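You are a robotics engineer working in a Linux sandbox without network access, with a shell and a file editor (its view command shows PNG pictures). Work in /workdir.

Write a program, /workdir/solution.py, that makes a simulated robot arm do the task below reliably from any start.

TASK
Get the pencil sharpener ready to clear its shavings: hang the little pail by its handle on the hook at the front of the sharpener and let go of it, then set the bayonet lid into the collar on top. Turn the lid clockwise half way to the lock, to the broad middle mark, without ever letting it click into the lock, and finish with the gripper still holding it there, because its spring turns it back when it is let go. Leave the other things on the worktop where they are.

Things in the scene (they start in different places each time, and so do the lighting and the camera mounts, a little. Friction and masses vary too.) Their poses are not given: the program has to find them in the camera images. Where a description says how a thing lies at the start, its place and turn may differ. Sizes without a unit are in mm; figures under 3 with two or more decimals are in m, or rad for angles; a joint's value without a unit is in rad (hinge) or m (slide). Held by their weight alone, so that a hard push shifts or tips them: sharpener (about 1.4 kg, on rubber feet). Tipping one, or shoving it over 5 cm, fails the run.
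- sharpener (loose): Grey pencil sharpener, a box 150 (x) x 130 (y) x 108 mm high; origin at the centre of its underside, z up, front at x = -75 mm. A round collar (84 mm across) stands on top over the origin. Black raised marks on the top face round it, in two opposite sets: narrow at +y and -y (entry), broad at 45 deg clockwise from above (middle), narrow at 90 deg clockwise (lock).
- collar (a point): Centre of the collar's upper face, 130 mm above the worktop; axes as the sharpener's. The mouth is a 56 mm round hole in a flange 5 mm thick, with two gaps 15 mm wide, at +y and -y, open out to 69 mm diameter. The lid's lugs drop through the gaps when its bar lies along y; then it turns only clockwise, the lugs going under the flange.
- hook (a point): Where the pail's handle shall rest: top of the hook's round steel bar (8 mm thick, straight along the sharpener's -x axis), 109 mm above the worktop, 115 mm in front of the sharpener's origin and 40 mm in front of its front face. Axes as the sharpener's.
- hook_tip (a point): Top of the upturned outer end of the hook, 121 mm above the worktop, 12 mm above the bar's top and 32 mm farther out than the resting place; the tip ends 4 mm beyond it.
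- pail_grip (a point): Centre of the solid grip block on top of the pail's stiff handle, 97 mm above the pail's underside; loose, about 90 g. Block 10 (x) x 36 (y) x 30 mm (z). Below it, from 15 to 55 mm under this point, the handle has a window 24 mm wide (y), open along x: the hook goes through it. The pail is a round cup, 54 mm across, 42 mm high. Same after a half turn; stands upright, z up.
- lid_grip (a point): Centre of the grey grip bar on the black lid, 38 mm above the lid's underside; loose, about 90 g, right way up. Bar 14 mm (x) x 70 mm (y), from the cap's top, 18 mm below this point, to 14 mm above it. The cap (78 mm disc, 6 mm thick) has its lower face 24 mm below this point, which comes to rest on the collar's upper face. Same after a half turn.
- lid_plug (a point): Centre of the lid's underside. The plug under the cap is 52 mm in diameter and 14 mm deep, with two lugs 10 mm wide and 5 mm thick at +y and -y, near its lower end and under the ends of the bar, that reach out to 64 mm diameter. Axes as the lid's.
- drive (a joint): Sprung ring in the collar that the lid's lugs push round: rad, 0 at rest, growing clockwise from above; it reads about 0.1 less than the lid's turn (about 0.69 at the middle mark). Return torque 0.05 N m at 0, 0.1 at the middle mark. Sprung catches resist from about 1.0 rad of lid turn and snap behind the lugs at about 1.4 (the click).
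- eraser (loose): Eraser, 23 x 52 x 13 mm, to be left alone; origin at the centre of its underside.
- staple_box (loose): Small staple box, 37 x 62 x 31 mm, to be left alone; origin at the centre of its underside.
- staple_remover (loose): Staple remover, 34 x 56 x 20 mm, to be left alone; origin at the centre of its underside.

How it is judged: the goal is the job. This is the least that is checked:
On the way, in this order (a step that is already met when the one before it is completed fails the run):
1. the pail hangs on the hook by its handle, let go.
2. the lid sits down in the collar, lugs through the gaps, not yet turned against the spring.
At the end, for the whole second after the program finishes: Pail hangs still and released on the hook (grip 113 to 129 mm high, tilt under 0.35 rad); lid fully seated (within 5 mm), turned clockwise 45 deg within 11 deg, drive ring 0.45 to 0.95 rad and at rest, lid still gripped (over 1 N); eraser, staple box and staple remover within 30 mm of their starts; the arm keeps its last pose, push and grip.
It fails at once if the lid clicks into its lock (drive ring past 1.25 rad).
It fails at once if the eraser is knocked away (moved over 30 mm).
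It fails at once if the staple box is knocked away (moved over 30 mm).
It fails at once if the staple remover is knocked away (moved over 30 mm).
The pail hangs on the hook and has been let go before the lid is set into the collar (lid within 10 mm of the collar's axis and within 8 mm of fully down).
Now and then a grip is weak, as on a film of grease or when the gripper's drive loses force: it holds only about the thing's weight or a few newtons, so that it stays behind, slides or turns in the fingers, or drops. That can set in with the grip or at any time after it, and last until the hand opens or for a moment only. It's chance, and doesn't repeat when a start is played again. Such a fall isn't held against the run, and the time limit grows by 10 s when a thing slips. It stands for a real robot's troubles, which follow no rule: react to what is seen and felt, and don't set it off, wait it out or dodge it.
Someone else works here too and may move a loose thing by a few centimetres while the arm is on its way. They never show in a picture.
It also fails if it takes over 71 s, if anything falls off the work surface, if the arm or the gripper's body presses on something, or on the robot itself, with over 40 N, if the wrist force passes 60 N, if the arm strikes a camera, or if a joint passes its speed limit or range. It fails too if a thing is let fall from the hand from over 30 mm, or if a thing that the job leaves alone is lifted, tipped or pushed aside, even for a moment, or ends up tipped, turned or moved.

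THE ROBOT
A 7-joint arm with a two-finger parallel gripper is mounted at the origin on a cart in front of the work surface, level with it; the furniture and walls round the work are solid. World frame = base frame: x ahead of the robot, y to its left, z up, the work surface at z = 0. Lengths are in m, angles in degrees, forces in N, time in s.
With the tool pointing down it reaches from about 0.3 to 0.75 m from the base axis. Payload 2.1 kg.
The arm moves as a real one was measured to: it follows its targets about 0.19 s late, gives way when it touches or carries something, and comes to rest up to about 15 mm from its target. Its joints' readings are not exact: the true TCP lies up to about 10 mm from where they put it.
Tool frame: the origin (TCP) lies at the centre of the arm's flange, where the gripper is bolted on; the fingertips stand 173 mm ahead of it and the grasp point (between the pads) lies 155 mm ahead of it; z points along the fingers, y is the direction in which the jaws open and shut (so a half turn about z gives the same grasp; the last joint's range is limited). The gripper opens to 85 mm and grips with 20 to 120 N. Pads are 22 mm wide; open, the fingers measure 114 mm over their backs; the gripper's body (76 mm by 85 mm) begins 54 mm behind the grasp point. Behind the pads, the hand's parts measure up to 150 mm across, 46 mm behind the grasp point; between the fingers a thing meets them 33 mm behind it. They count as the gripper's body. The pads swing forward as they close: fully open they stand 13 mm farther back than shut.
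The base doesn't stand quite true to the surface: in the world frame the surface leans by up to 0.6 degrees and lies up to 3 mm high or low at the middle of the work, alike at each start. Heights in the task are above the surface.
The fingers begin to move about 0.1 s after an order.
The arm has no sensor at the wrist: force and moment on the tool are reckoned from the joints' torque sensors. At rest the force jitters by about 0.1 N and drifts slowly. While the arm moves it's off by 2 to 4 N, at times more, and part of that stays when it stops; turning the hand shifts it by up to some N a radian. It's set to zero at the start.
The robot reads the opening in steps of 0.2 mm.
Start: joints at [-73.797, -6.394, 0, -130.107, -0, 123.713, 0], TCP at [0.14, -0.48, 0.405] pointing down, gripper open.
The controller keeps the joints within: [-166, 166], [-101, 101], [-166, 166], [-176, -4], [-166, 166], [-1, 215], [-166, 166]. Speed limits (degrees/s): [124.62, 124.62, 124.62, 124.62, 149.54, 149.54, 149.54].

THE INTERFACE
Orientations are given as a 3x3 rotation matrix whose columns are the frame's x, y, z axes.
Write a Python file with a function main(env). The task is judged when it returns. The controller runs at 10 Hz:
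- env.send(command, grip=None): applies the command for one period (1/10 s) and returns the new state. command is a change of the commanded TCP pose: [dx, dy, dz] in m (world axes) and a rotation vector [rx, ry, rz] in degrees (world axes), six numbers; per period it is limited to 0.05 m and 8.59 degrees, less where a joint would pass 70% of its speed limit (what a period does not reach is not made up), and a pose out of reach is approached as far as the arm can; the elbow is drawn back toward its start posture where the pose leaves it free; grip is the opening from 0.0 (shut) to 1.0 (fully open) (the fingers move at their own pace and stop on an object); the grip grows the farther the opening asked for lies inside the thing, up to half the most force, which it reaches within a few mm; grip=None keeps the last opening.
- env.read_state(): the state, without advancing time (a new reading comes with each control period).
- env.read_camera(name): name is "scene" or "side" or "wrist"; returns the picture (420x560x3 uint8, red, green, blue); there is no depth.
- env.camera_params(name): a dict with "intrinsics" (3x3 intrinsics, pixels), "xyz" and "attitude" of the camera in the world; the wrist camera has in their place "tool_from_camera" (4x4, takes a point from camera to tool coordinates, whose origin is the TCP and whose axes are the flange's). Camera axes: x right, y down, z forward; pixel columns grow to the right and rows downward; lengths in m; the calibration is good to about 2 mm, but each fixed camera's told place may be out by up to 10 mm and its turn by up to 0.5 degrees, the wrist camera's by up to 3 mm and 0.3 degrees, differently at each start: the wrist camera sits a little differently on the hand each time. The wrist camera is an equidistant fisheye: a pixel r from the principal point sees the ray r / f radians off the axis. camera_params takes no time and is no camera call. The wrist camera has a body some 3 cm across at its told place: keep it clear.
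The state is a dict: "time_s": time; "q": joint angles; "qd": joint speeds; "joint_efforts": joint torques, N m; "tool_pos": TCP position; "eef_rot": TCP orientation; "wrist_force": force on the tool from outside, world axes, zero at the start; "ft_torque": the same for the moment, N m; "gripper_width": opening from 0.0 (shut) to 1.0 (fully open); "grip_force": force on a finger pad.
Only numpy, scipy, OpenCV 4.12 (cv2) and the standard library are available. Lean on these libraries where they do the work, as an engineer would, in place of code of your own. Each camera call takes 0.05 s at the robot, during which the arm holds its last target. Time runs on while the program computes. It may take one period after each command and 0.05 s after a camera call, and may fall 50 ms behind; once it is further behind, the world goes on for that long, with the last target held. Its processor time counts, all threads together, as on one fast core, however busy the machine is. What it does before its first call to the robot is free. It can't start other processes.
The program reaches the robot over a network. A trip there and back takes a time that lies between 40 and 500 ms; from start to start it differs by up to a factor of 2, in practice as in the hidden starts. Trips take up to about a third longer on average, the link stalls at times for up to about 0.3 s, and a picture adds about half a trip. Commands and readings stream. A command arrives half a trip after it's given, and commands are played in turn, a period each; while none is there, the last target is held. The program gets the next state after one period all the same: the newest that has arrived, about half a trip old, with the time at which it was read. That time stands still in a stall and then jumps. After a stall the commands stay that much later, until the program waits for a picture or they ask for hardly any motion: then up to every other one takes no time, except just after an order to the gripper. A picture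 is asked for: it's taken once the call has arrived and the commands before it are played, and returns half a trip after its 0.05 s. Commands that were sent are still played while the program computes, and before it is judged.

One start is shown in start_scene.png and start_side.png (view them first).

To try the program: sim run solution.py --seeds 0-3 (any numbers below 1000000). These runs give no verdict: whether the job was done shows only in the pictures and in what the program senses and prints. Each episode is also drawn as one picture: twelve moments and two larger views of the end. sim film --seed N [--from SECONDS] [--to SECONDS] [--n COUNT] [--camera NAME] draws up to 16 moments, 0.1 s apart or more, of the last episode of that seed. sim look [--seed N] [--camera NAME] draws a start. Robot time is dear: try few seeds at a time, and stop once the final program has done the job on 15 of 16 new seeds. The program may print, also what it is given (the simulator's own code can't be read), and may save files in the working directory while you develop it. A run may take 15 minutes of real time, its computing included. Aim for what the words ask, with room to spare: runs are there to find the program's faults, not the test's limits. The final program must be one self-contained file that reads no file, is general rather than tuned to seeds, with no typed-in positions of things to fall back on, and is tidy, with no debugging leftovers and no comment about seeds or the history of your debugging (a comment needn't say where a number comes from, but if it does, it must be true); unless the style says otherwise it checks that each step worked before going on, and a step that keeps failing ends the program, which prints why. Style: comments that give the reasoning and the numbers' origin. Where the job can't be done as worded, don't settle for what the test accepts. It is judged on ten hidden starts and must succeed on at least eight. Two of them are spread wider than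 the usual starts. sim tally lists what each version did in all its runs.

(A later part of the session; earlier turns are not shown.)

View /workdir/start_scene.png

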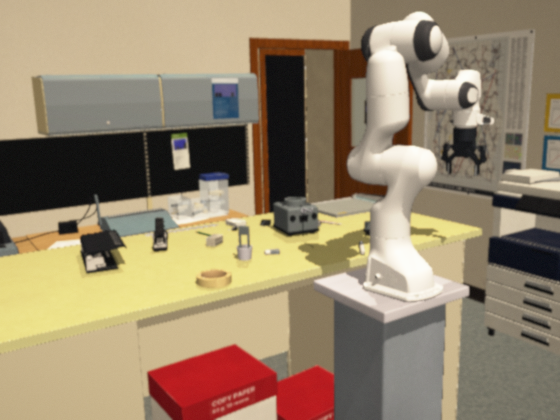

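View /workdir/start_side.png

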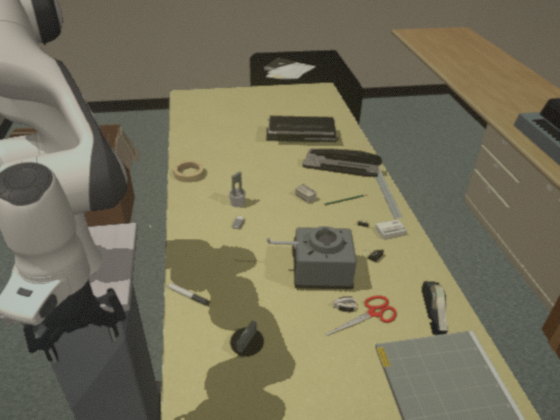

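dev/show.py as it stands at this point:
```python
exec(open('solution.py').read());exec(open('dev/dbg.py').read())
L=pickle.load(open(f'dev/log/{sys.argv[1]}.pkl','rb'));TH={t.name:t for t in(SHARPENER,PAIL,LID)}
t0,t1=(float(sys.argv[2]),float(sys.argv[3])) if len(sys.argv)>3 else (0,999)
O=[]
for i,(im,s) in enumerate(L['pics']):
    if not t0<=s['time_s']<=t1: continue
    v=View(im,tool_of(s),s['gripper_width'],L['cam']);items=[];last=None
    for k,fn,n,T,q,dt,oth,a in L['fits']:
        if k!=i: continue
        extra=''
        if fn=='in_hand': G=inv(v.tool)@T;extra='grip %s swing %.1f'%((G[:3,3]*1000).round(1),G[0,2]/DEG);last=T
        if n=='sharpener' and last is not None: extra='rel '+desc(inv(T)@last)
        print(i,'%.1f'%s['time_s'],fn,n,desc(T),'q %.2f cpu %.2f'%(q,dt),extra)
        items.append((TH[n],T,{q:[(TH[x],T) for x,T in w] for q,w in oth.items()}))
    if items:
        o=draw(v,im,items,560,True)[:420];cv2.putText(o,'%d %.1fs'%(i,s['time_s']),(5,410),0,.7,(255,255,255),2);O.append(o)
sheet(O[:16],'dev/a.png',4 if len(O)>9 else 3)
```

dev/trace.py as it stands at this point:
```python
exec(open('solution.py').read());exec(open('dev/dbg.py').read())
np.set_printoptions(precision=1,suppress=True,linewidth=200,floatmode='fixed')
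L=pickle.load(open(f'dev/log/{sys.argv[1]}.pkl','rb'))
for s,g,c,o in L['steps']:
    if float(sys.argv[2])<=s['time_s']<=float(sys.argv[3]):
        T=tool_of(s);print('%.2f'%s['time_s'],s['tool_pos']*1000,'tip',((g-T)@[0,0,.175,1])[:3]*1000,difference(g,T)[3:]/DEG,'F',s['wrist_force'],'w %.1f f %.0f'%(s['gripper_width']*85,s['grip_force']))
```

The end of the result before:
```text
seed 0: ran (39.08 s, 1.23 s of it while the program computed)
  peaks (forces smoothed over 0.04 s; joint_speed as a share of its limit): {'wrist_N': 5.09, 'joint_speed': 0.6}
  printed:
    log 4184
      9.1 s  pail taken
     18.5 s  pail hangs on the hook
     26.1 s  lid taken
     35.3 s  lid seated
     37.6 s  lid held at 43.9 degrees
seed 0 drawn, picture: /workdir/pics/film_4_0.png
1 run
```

```bash
cd /workdir; python3 dev/show.py 4184; python3 dev/trace.py 4184 29 39
```

View /workdir/dev/a.png

View /workdir/pics/film_4_0.png

```text
0 2.8 scan sharpener   650.4   -85.1    5.8 yaw  -18.7 tilt  -0.1   0.1 q 0.98 cpu 0.33 
0 2.8 scan pail   500.6   205.6   -0.2 yaw   32.7 tilt  -0.1   0.0 q 0.95 cpu 0.13 
0 2.8 scan lid   488.7  -303.7   -0.5 yaw    7.2 tilt  -0.0  -0.0 q 0.92 cpu 0.13 
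1 4.7 follow pail   495.4   209.8    0.1 yaw   31.5 tilt  -0.7  -0.1 q 0.96 cpu 0.05 
2 6.4 follow pail   494.3   212.9    1.4 yaw   31.8 tilt  -0.8  -0.2 q 0.93 cpu 0.06 
3 9.1 in_hand pail   497.7   215.1   23.8 yaw -148.3 tilt  -0.1   0.1 q 0.98 cpu 0.05 grip [ -1.   -0.5 260.4] swing 0.1
4 11.1 in_hand pail   442.5   -16.7   79.5 yaw  161.4 tilt   1.0  -0.1 q 0.94 cpu 0.03 grip [ -1.   -0.6 260.1] swing -0.1
4 11.1 follow sharpener   649.1   -81.0    7.6 yaw  -18.3 tilt  -0.9  -0.3 q 0.89 cpu 0.04 rel  -215.4    -3.0   74.7 yaw  179.7 tilt   1.7   0.8
5 13.1 in_hand pail   485.0   -27.9   54.7 yaw  161.6 tilt  -0.8  -0.4 q 0.95 cpu 0.05 grip [ -0.9  -0.5 260.3] swing -0.0
5 13.1 follow sharpener   650.1   -78.6    7.8 yaw  -18.0 tilt  -0.8  -0.3 q 0.82 cpu 0.07 rel  -172.2    -2.5   48.9 yaw  179.7 tilt  -0.0  -0.1
6 14.9 in_hand pail   540.7   -45.3   53.9 yaw  162.1 tilt  -0.9  -0.3 q 0.94 cpu 0.04 grip [ -0.9  -0.5 260.3] swing 0.0
6 14.9 follow sharpener   649.1   -77.2    7.6 yaw  -18.1 tilt  -0.7  -0.3 q 0.75 cpu 0.42 rel  -112.5    -3.0   47.4 yaw -179.8 tilt  -0.3  -0.1
7 16.5 in_hand pail   538.3   -42.1   32.1 yaw  161.9 tilt  -0.3  -0.4 q 0.98 cpu 0.03 grip [ -0.9  -0.5 260.5] swing 0.1
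7 16.5 follow sharpener   649.7   -77.6    7.5 yaw  -18.1 tilt  -0.8  -0.3 q 0.77 cpu 0.27 rel  -116.6    -0.4   26.0 yaw  179.9 tilt   0.6   0.0
8 18.5 follow sharpener   647.9   -78.8    7.4 yaw  -18.2 tilt  -0.4  -0.2 q 0.68 cpu 0.37 
8 18.5 find pail   538.3   -44.4   28.6 yaw  -18.2 tilt  -0.5   1.4 q 0.93 cpu 0.08 
9 20.2 follow lid   493.8  -301.0   -2.9 yaw    8.1 tilt  -0.3  -0.0 q 1.00 cpu 0.05 
10 22.0 follow lid   494.3  -298.2   -0.9 yaw    8.2 tilt  -0.3  -0.1 q 0.99 cpu 0.06 
11 26.1 in_hand lid   498.0  -298.2   19.5 yaw -171.8 tilt  -0.3   0.3 q 1.00 cpu 0.06 grip [ -1.   -1.4 197.3] swing -0.0
12 28.7 in_hand lid   646.0   -76.4  166.8 yaw  162.0 tilt  -0.6  -0.9 q 0.99 cpu 0.04 grip [ -1.   -1.5 197.5] swing 0.3
12 28.7 follow sharpener   651.4   -80.6    4.1 yaw  -18.6 tilt  -0.5  -0.5 q 0.76 cpu 0.32 rel    -5.4     4.0  162.7 yaw -179.3 tilt   0.0  -0.5
13 31.2 in_hand lid   650.9   -82.1  142.9 yaw  161.4 tilt  -0.7  -0.6 q 0.97 cpu 0.05 grip [ -1.1  -1.5 197.6] swing 0.6
13 31.2 follow sharpener   651.1   -78.2    4.1 yaw  -18.3 tilt  -0.7  -0.6 q 0.75 cpu 0.44 rel     2.2    -1.9  138.8 yaw  179.7 tilt  -0.0  -0.1
14 33.5 in_hand lid   648.4   -79.5  141.5 yaw  161.8 tilt  -0.5  -0.7 q 0.97 cpu 0.03 grip [ -1.2  -1.5 197.7] swing 0.8
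14 33.5 follow sharpener   650.9   -78.2    3.8 yaw  -18.2 tilt  -0.7  -0.6 q 0.75 cpu 0.26 rel    -0.9    -0.2  137.8 yaw -180.0 tilt   0.2  -0.0
15 35.3 in_hand lid   648.5   -79.7  119.6 yaw  161.9 tilt  -0.8  -0.7 q 0.99 cpu 0.04 grip [ -1.3  -1.4 197.6] swing 1.0
15 35.3 follow sharpener   650.9   -77.6    3.8 yaw  -18.2 tilt  -0.7  -0.7 q 0.75 cpu 0.48 rel    -0.7    -1.0  115.8 yaw -179.9 tilt  -0.1  -0.1
16 37.6 in_hand lid   649.2   -78.4  120.1 yaw  117.9 tilt  -1.5   0.0 q 0.99 cpu 0.03 grip [ -1.2  -1.5 197.5] swing 1.0
16 37.6 follow sharpener   649.4   -79.7    5.4 yaw  -18.2 tilt  -0.5   0.4 q 0.97 cpu 0.04 rel     0.5     0.8  114.7 yaw  136.1 tilt  -0.9  -0.6
29.02 [642.4 -80.2 364.7] tip [ 2.5 -2.6 -9.9] [-0.4  0.1 -0.3] F [ 4.1 -0.9 -1.7] w 13.1 f 58
29.13 [642.4 -80.5 363.4] tip [  3.8  -3.1 -18.6] [-0.4  0.0 -0.4] F [ 4.1 -1.6 -0.7] w 13.1 f 58
29.23 [642.6 -81.4 359.0] tip [  5.2  -2.7 -19.3] [-0.5 -0.3 -0.3] F [ 3.7 -2.3 -1.8] w 13.1 f 58
29.33 [643.3 -82.5 350.9] tip [  5.2  -1.7 -11.3] [-0.5 -0.5 -0.2] F [ 4.3 -1.9 -0.8] w 13.1 f 58
29.43 [643.7 -83.3 341.4] tip [ 5.4 -0.9 -1.8] [-0.5 -0.8 -0.0] F [ 4.4 -2.1 -2.4] w 13.1 f 58
29.53 [644.2 -83.7 334.8] tip [ 5.4 -0.5  4.7] [-0.5 -0.9 -0.0] F [ 3.0 -1.5 -2.8] w 13.1 f 58
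29.62 [644.6 -83.7 332.6] tip [ 5.2 -0.4  7.0] [-0.5 -1.0 -0.0] F [ 3.4 -1.8 -3.0] w 13.1 f 58
29.73 [644.8 -83.5 332.9] tip [ 4.8 -0.5  6.7] [-0.4 -0.9 -0.0] F [ 3.5 -1.5 -2.5] w 13.1 f 58
29.83 [645.4 -83.3 333.7] tip [ 3.9 -0.5  5.8] [-0.4 -0.8 -0.0] F [ 3.6 -1.0 -2.2] w 13.1 f 58
29.93 [645.7 -83.1 334.2] tip [ 3.4 -0.5  5.4] [-0.3 -0.8 -0.1] F [ 3.1 -1.1 -2.1] w 13.1 f 58
30.02 [645.9 -83.1 334.6] tip [ 3.1 -0.5  5.0] [-0.3 -0.7 -0.1] F [ 3.5 -1.3 -2.0] w 13.1 f 58
30.13 [646.3 -83.0 335.2] tip [ 2.5 -0.3  4.4] [-0.2 -0.7 -0.1] F [ 3.6 -1.3 -1.6] w 13.1 f 58
30.15 [646.3 -83.0 335.3] tip [ 2.4 -0.3  4.3] [-0.2 -0.6 -0.1] F [ 3.8 -1.3 -1.6] w 13.1 f 58
30.33 [646.8 -83.0 335.7] tip [ 1.4 -0.1  3.9] [-0.1 -0.5 -0.1] F [ 4.1 -1.6 -1.8] w 13.1 f 58
30.43 [646.9 -83.0 335.8] tip [ 1.1 -0.0  3.8] [-0.1 -0.4 -0.1] F [ 4.5 -1.6 -1.9] w 13.1 f 58
30.53 [646.9 -82.9 336.0] tip [0.9 0.0 3.6] [-0.1 -0.4 -0.1] F [ 4.3 -1.8 -1.9] w 13.1 f 58
30.62 [647.0 -83.0 336.3] tip [0.6 0.2 3.3] [-0.0 -0.3 -0.1] F [ 4.4 -1.7 -1.9] w 13.1 f 58
30.73 [647.1 -83.0 337.0] tip [0.2 0.3 2.5] [ 0.0 -0.2 -0.1] F [ 4.1 -1.4 -1.4] w 13.1 f 58
30.82 [647.1 -83.0 337.8] tip [-0.0  0.3  1.8] [ 0.0 -0.1 -0.1] F [ 4.2 -1.6 -0.7] w 13.1 f 58
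30.93 [647.1 -83.0 338.6] tip [-0.2  0.3  1.0] [ 0.0 -0.0 -0.1] F [ 3.7 -1.8 -0.9] w 13.1 f 58
31.49 [647.1 -82.8 340.9] tip [-1.2  1.5 -1.2] [0.0 0.1 0.1] F [ 4.6 -2.3 -1.7] w 13.1 f 58
31.59 [647.1 -82.8 340.9] tip [-1.6  2.5 -1.2] [-0.0  0.1  0.3] F [ 4.6 -2.3 -1.7] w 13.1 f 58
31.69 [647.2 -82.5 340.9] tip [-1.6  2.2 -1.2] [-0.0  0.1  0.3] F [ 4.8 -2.2 -1.9] w 13.1 f 58
31.80 [647.3 -81.3 340.9] tip [-1.8  1.0 -1.2] [-0.0  0.1  0.2] F [ 4.4 -2.6 -1.3] w 13.1 f 58
31.82 [647.3 -81.0 340.9] tip [-1.8  0.7 -1.2] [-0.0  0.1  0.1] F [ 4.3 -2.4 -1.2] w 13.1 f 58
32.00 [647.5 -79.4 341.2] tip [-2.0 -0.8 -1.5] [0.0 0.1 0.0] F [ 5.0 -2.2 -1.6] w 13.1 f 58
32.09 [647.5 -79.4 341.2] tip [-2.1 -0.7 -1.6] [0.0 0.1 0.0] F [ 5.0 -2.3 -1.6] w 13.1 f 58
32.19 [647.5 -79.7 341.2] tip [-2.0 -0.4 -1.6] [0.0 0.1 0.0] F [ 4.8 -2.4 -1.5] w 13.1 f 58
32.30 [647.5 -80.1 341.2] tip [-2.0  0.0 -1.6] [0.1 0.1 0.1] F [ 4.8 -2.1 -1.4] w 13.1 f 58
32.39 [647.4 -80.4 341.2] tip [-1.9  0.4 -1.5] [0.1 0.1 0.1] F [ 4.6 -1.7 -1.3] w 13.1 f 58
32.49 [647.3 -80.7 341.2] tip [-1.8  0.7 -1.5] [0.1 0.1 0.1] F [ 4.2 -1.8 -1.9] w 13.1 f 58
32.60 [647.2 -81.0 340.9] tip [-1.5  1.0 -1.2] [0.1 0.0 0.1] F [ 4.4 -2.6 -1.7] w 13.1 f 58
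32.70 [646.9 -81.1 340.6] tip [-1.2  1.1 -0.9] [ 0.1 -0.0  0.2] F [ 4.4 -2.5 -1.3] w 13.1 f 58
32.80 [646.7 -81.0 340.3] tip [-0.8  1.1 -0.6] [ 0.1 -0.0  0.2] F [ 3.9 -2.5 -1.0] w 13.1 f 58
32.90 [646.4 -81.0 340.0] tip [-0.3  1.0 -0.4] [ 0.1 -0.1  0.2] F [ 3.2 -2.4 -0.7] w 13.1 f 58
33.00 [646.1 -80.9 339.8] tip [ 0.1  0.9 -0.1] [ 0.1 -0.1  0.1] F [ 3.3 -2.3 -0.4] w 13.1 f 58
33.10 [645.8 -80.7 339.6] tip [0.4 0.6 0.0] [ 0.1 -0.2  0.1] F [ 3.3 -2.1 -0.3] w 13.1 f 58
33.20 [645.6 -80.4 339.5] tip [0.7 0.4 0.2] [ 0.1 -0.2  0.1] F [ 3.5 -2.2 -0.5] w 13.1 f 58
33.75 [645.5 -80.0 339.2] tip [ 0.9  0.1 -1.0] [ 0.1 -0.2 -0.0] F [ 3.9 -1.9 -1.1] w 13.1 f 58
33.85 [645.5 -80.1 339.2] tip [ 0.9  0.2 -4.0] [ 0.1 -0.2 -0.0] F [ 3.8 -1.9 -0.9] w 13.1 f 58
33.95 [645.5 -80.2 339.2] tip [ 0.8  0.3 -7.0] [ 0.1 -0.1 -0.0] F [ 3.7 -2.2 -0.7] w 13.1 f 58
34.05 [645.2 -80.2 338.2] tip [ 0.9  0.5 -9.0] [ 0.1 -0.1 -0.0] F [ 4.1 -2.0 -1.1] w 13.1 f 58
34.15 [644.4 -80.0 336.1] tip [ 1.7  0.5 -9.9] [ 0.1 -0.1 -0.0] F [ 4.1 -1.7 -0.9] w 13.1 f 58
34.25 [643.4 -79.7 333.7] tip [  2.7   0.3 -10.5] [ 0.1 -0.0 -0.1] F [ 3.9 -2.3 -1.2] w 13.1 f 58
34.35 [642.7 -79.4 331.2] tip [  3.4   0.1 -11.0] [ 0.1 -0.0 -0.1] F [ 5.2 -2.6 -1.7] w 13.1 f 58
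34.39 [642.5 -79.3 330.2] tip [  3.6   0.0 -13.0] [ 0.1 -0.0 -0.1] F [ 4.9 -2.6 -2.1] w 13.1 f 58
34.39 [642.5 -79.3 330.2] tip [  3.6   0.1 -16.0] [ 0.1 -0.0 -0.1] F [ 4.9 -2.6 -2.1] w 13.1 f 58
34.65 [643.0 -79.3 327.8] tip [  2.4   0.2 -15.2] [ 0.1  0.2 -0.1] F [ 4.7 -2.1  0.4] w 13.1 f 58
34.74 [643.5 -79.4 324.8] tip [  1.9   0.3 -12.5] [ 0.1  0.2 -0.1] F [ 4.3 -1.9 -0.4] w 13.1 f 58
34.83 [644.0 -79.4 320.8] tip [ 1.8  0.3 -8.4] [ 0.1  0.1 -0.1] F [ 3.8 -2.5 -1.1] w 13.1 f 58
34.92 [644.4 -79.3 317.2] tip [ 1.7  0.2 -4.9] [ 0.1  0.0 -0.1] F [ 4.6 -2.7 -2.2] w 13.1 f 58
35.05 [644.8 -79.5 317.2] tip [ 1.1  0.4 -4.8] [ 0.1  0.1 -0.1] F [ 4.5 -1.9 -2.1] w 13.1 f 58
35.60 [644.8 -79.5 317.1] tip [ 1.1  0.5 -4.8] [ 0.1  0.1 -2.9] F [ 4.0 -2.1 -1.3] w 13.1 f 59
35.70 [644.8 -79.5 317.1] tip [ 1.0  0.5 -4.7] [ 0.1  0.1 -5.6] F [ 3.7 -1.7 -1.2] w 13.1 f 59
35.80 [644.8 -79.6 317.1] tip [ 1.0  0.5 -4.7] [ 0.0  0.1 -7.0] F [ 2.6 -2.6 -0.8] w 13.1 f 59
35.90 [644.8 -79.2 317.1] tip [ 0.9  0.3 -4.7] [ 0.0  0.1 -7.5] F [ 3.4 -2.7  0.2] w 13.1 f 59
36.00 [645.0 -78.9 317.2] tip [ 0.7  0.3 -4.8] [ 0.1  0.1 -7.8] F [ 3.7 -2.7  1.5] w 13.1 f 59
36.10 [645.0 -78.6 317.2] tip [ 0.7  0.2 -4.8] [ 0.1  0.1 -7.9] F [ 3.8 -2.7  1.6] w 13.1 f 59
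36.20 [645.1 -78.3 317.2] tip [ 0.6 -0.0 -4.8] [ 0.1  0.1 -8.0] F [ 4.5 -2.8  1.2] w 13.1 f 59
36.30 [645.1 -77.9 317.2] tip [ 0.6 -0.3 -4.8] [ 0.1  0.2 -8.1] F [ 3.8 -2.6 -0.2] w 13.1 f 59
36.40 [645.1 -77.6 317.2] tip [ 0.6 -0.4 -4.9] [ 0.1  0.2 -8.1] F [ 3.5 -3.9  0.2] w 13.1 f 59
36.50 [645.2 -77.4 317.3] tip [ 0.5 -0.5 -4.9] [ 0.1  0.2 -8.2] F [ 3.5 -3.5 -0.2] w 13.1 f 59
36.59 [645.2 -77.2 317.3] tip [ 0.5 -0.6 -5.0] [ 0.1  0.2 -8.5] F [ 4.0 -4.2  0.8] w 13.1 f 59
36.69 [645.2 -77.0 317.4] tip [ 0.5 -0.6 -5.0] [ 0.0  0.2 -8.6] F [ 3.6 -4.3  0.0] w 13.1 f 59
36.80 [645.2 -76.8 317.4] tip [ 0.5 -0.6 -5.1] [ 0.1  0.2 -8.4] F [ 4.3 -5.5  0.1] w 13.1 f 59
36.90 [645.3 -76.6 317.4] tip [ 0.5 -0.6 -5.1] [ 0.1  0.3 -8.4] F [ 5.7 -5.1  0.0] w 13.1 f 59
36.98 [645.3 -76.5 317.5] tip [ 0.5 -0.6 -5.1] [ 0.1  0.3 -9.1] F [ 4.8 -5.9 -0.3] w 13.1 f 59
37.10 [645.3 -76.3 317.5] tip [ 0.5 -0.7 -5.1] [ 0.1  0.3 -8.4] F [ 4.9 -6.6  0.1] w 13.1 f 59
37.20 [645.3 -76.2 317.5] tip [ 0.5 -0.8 -5.1] [ 0.1  0.3 -5.6] F [ 5.2 -8.4  0.5] w 13.1 f 59
37.29 [645.3 -76.0 317.5] tip [ 0.5 -0.8 -5.1] [ 0.1  0.3 -3.2] F [ 4.9 -8.2 -0.0] w 13.1 f 59
37.40 [645.4 -75.8 317.5] tip [ 0.5 -0.9 -5.2] [ 0.1  0.4 -1.7] F [ 4.9 -8.7  0.2] w 13.1 f 59
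37.49 [645.4 -75.8 317.5] tip [ 0.5 -0.9 -5.2] [ 0.1  0.4 -1.3] F [ 5.0 -8.9  0.5] w 13.1 f 59
```

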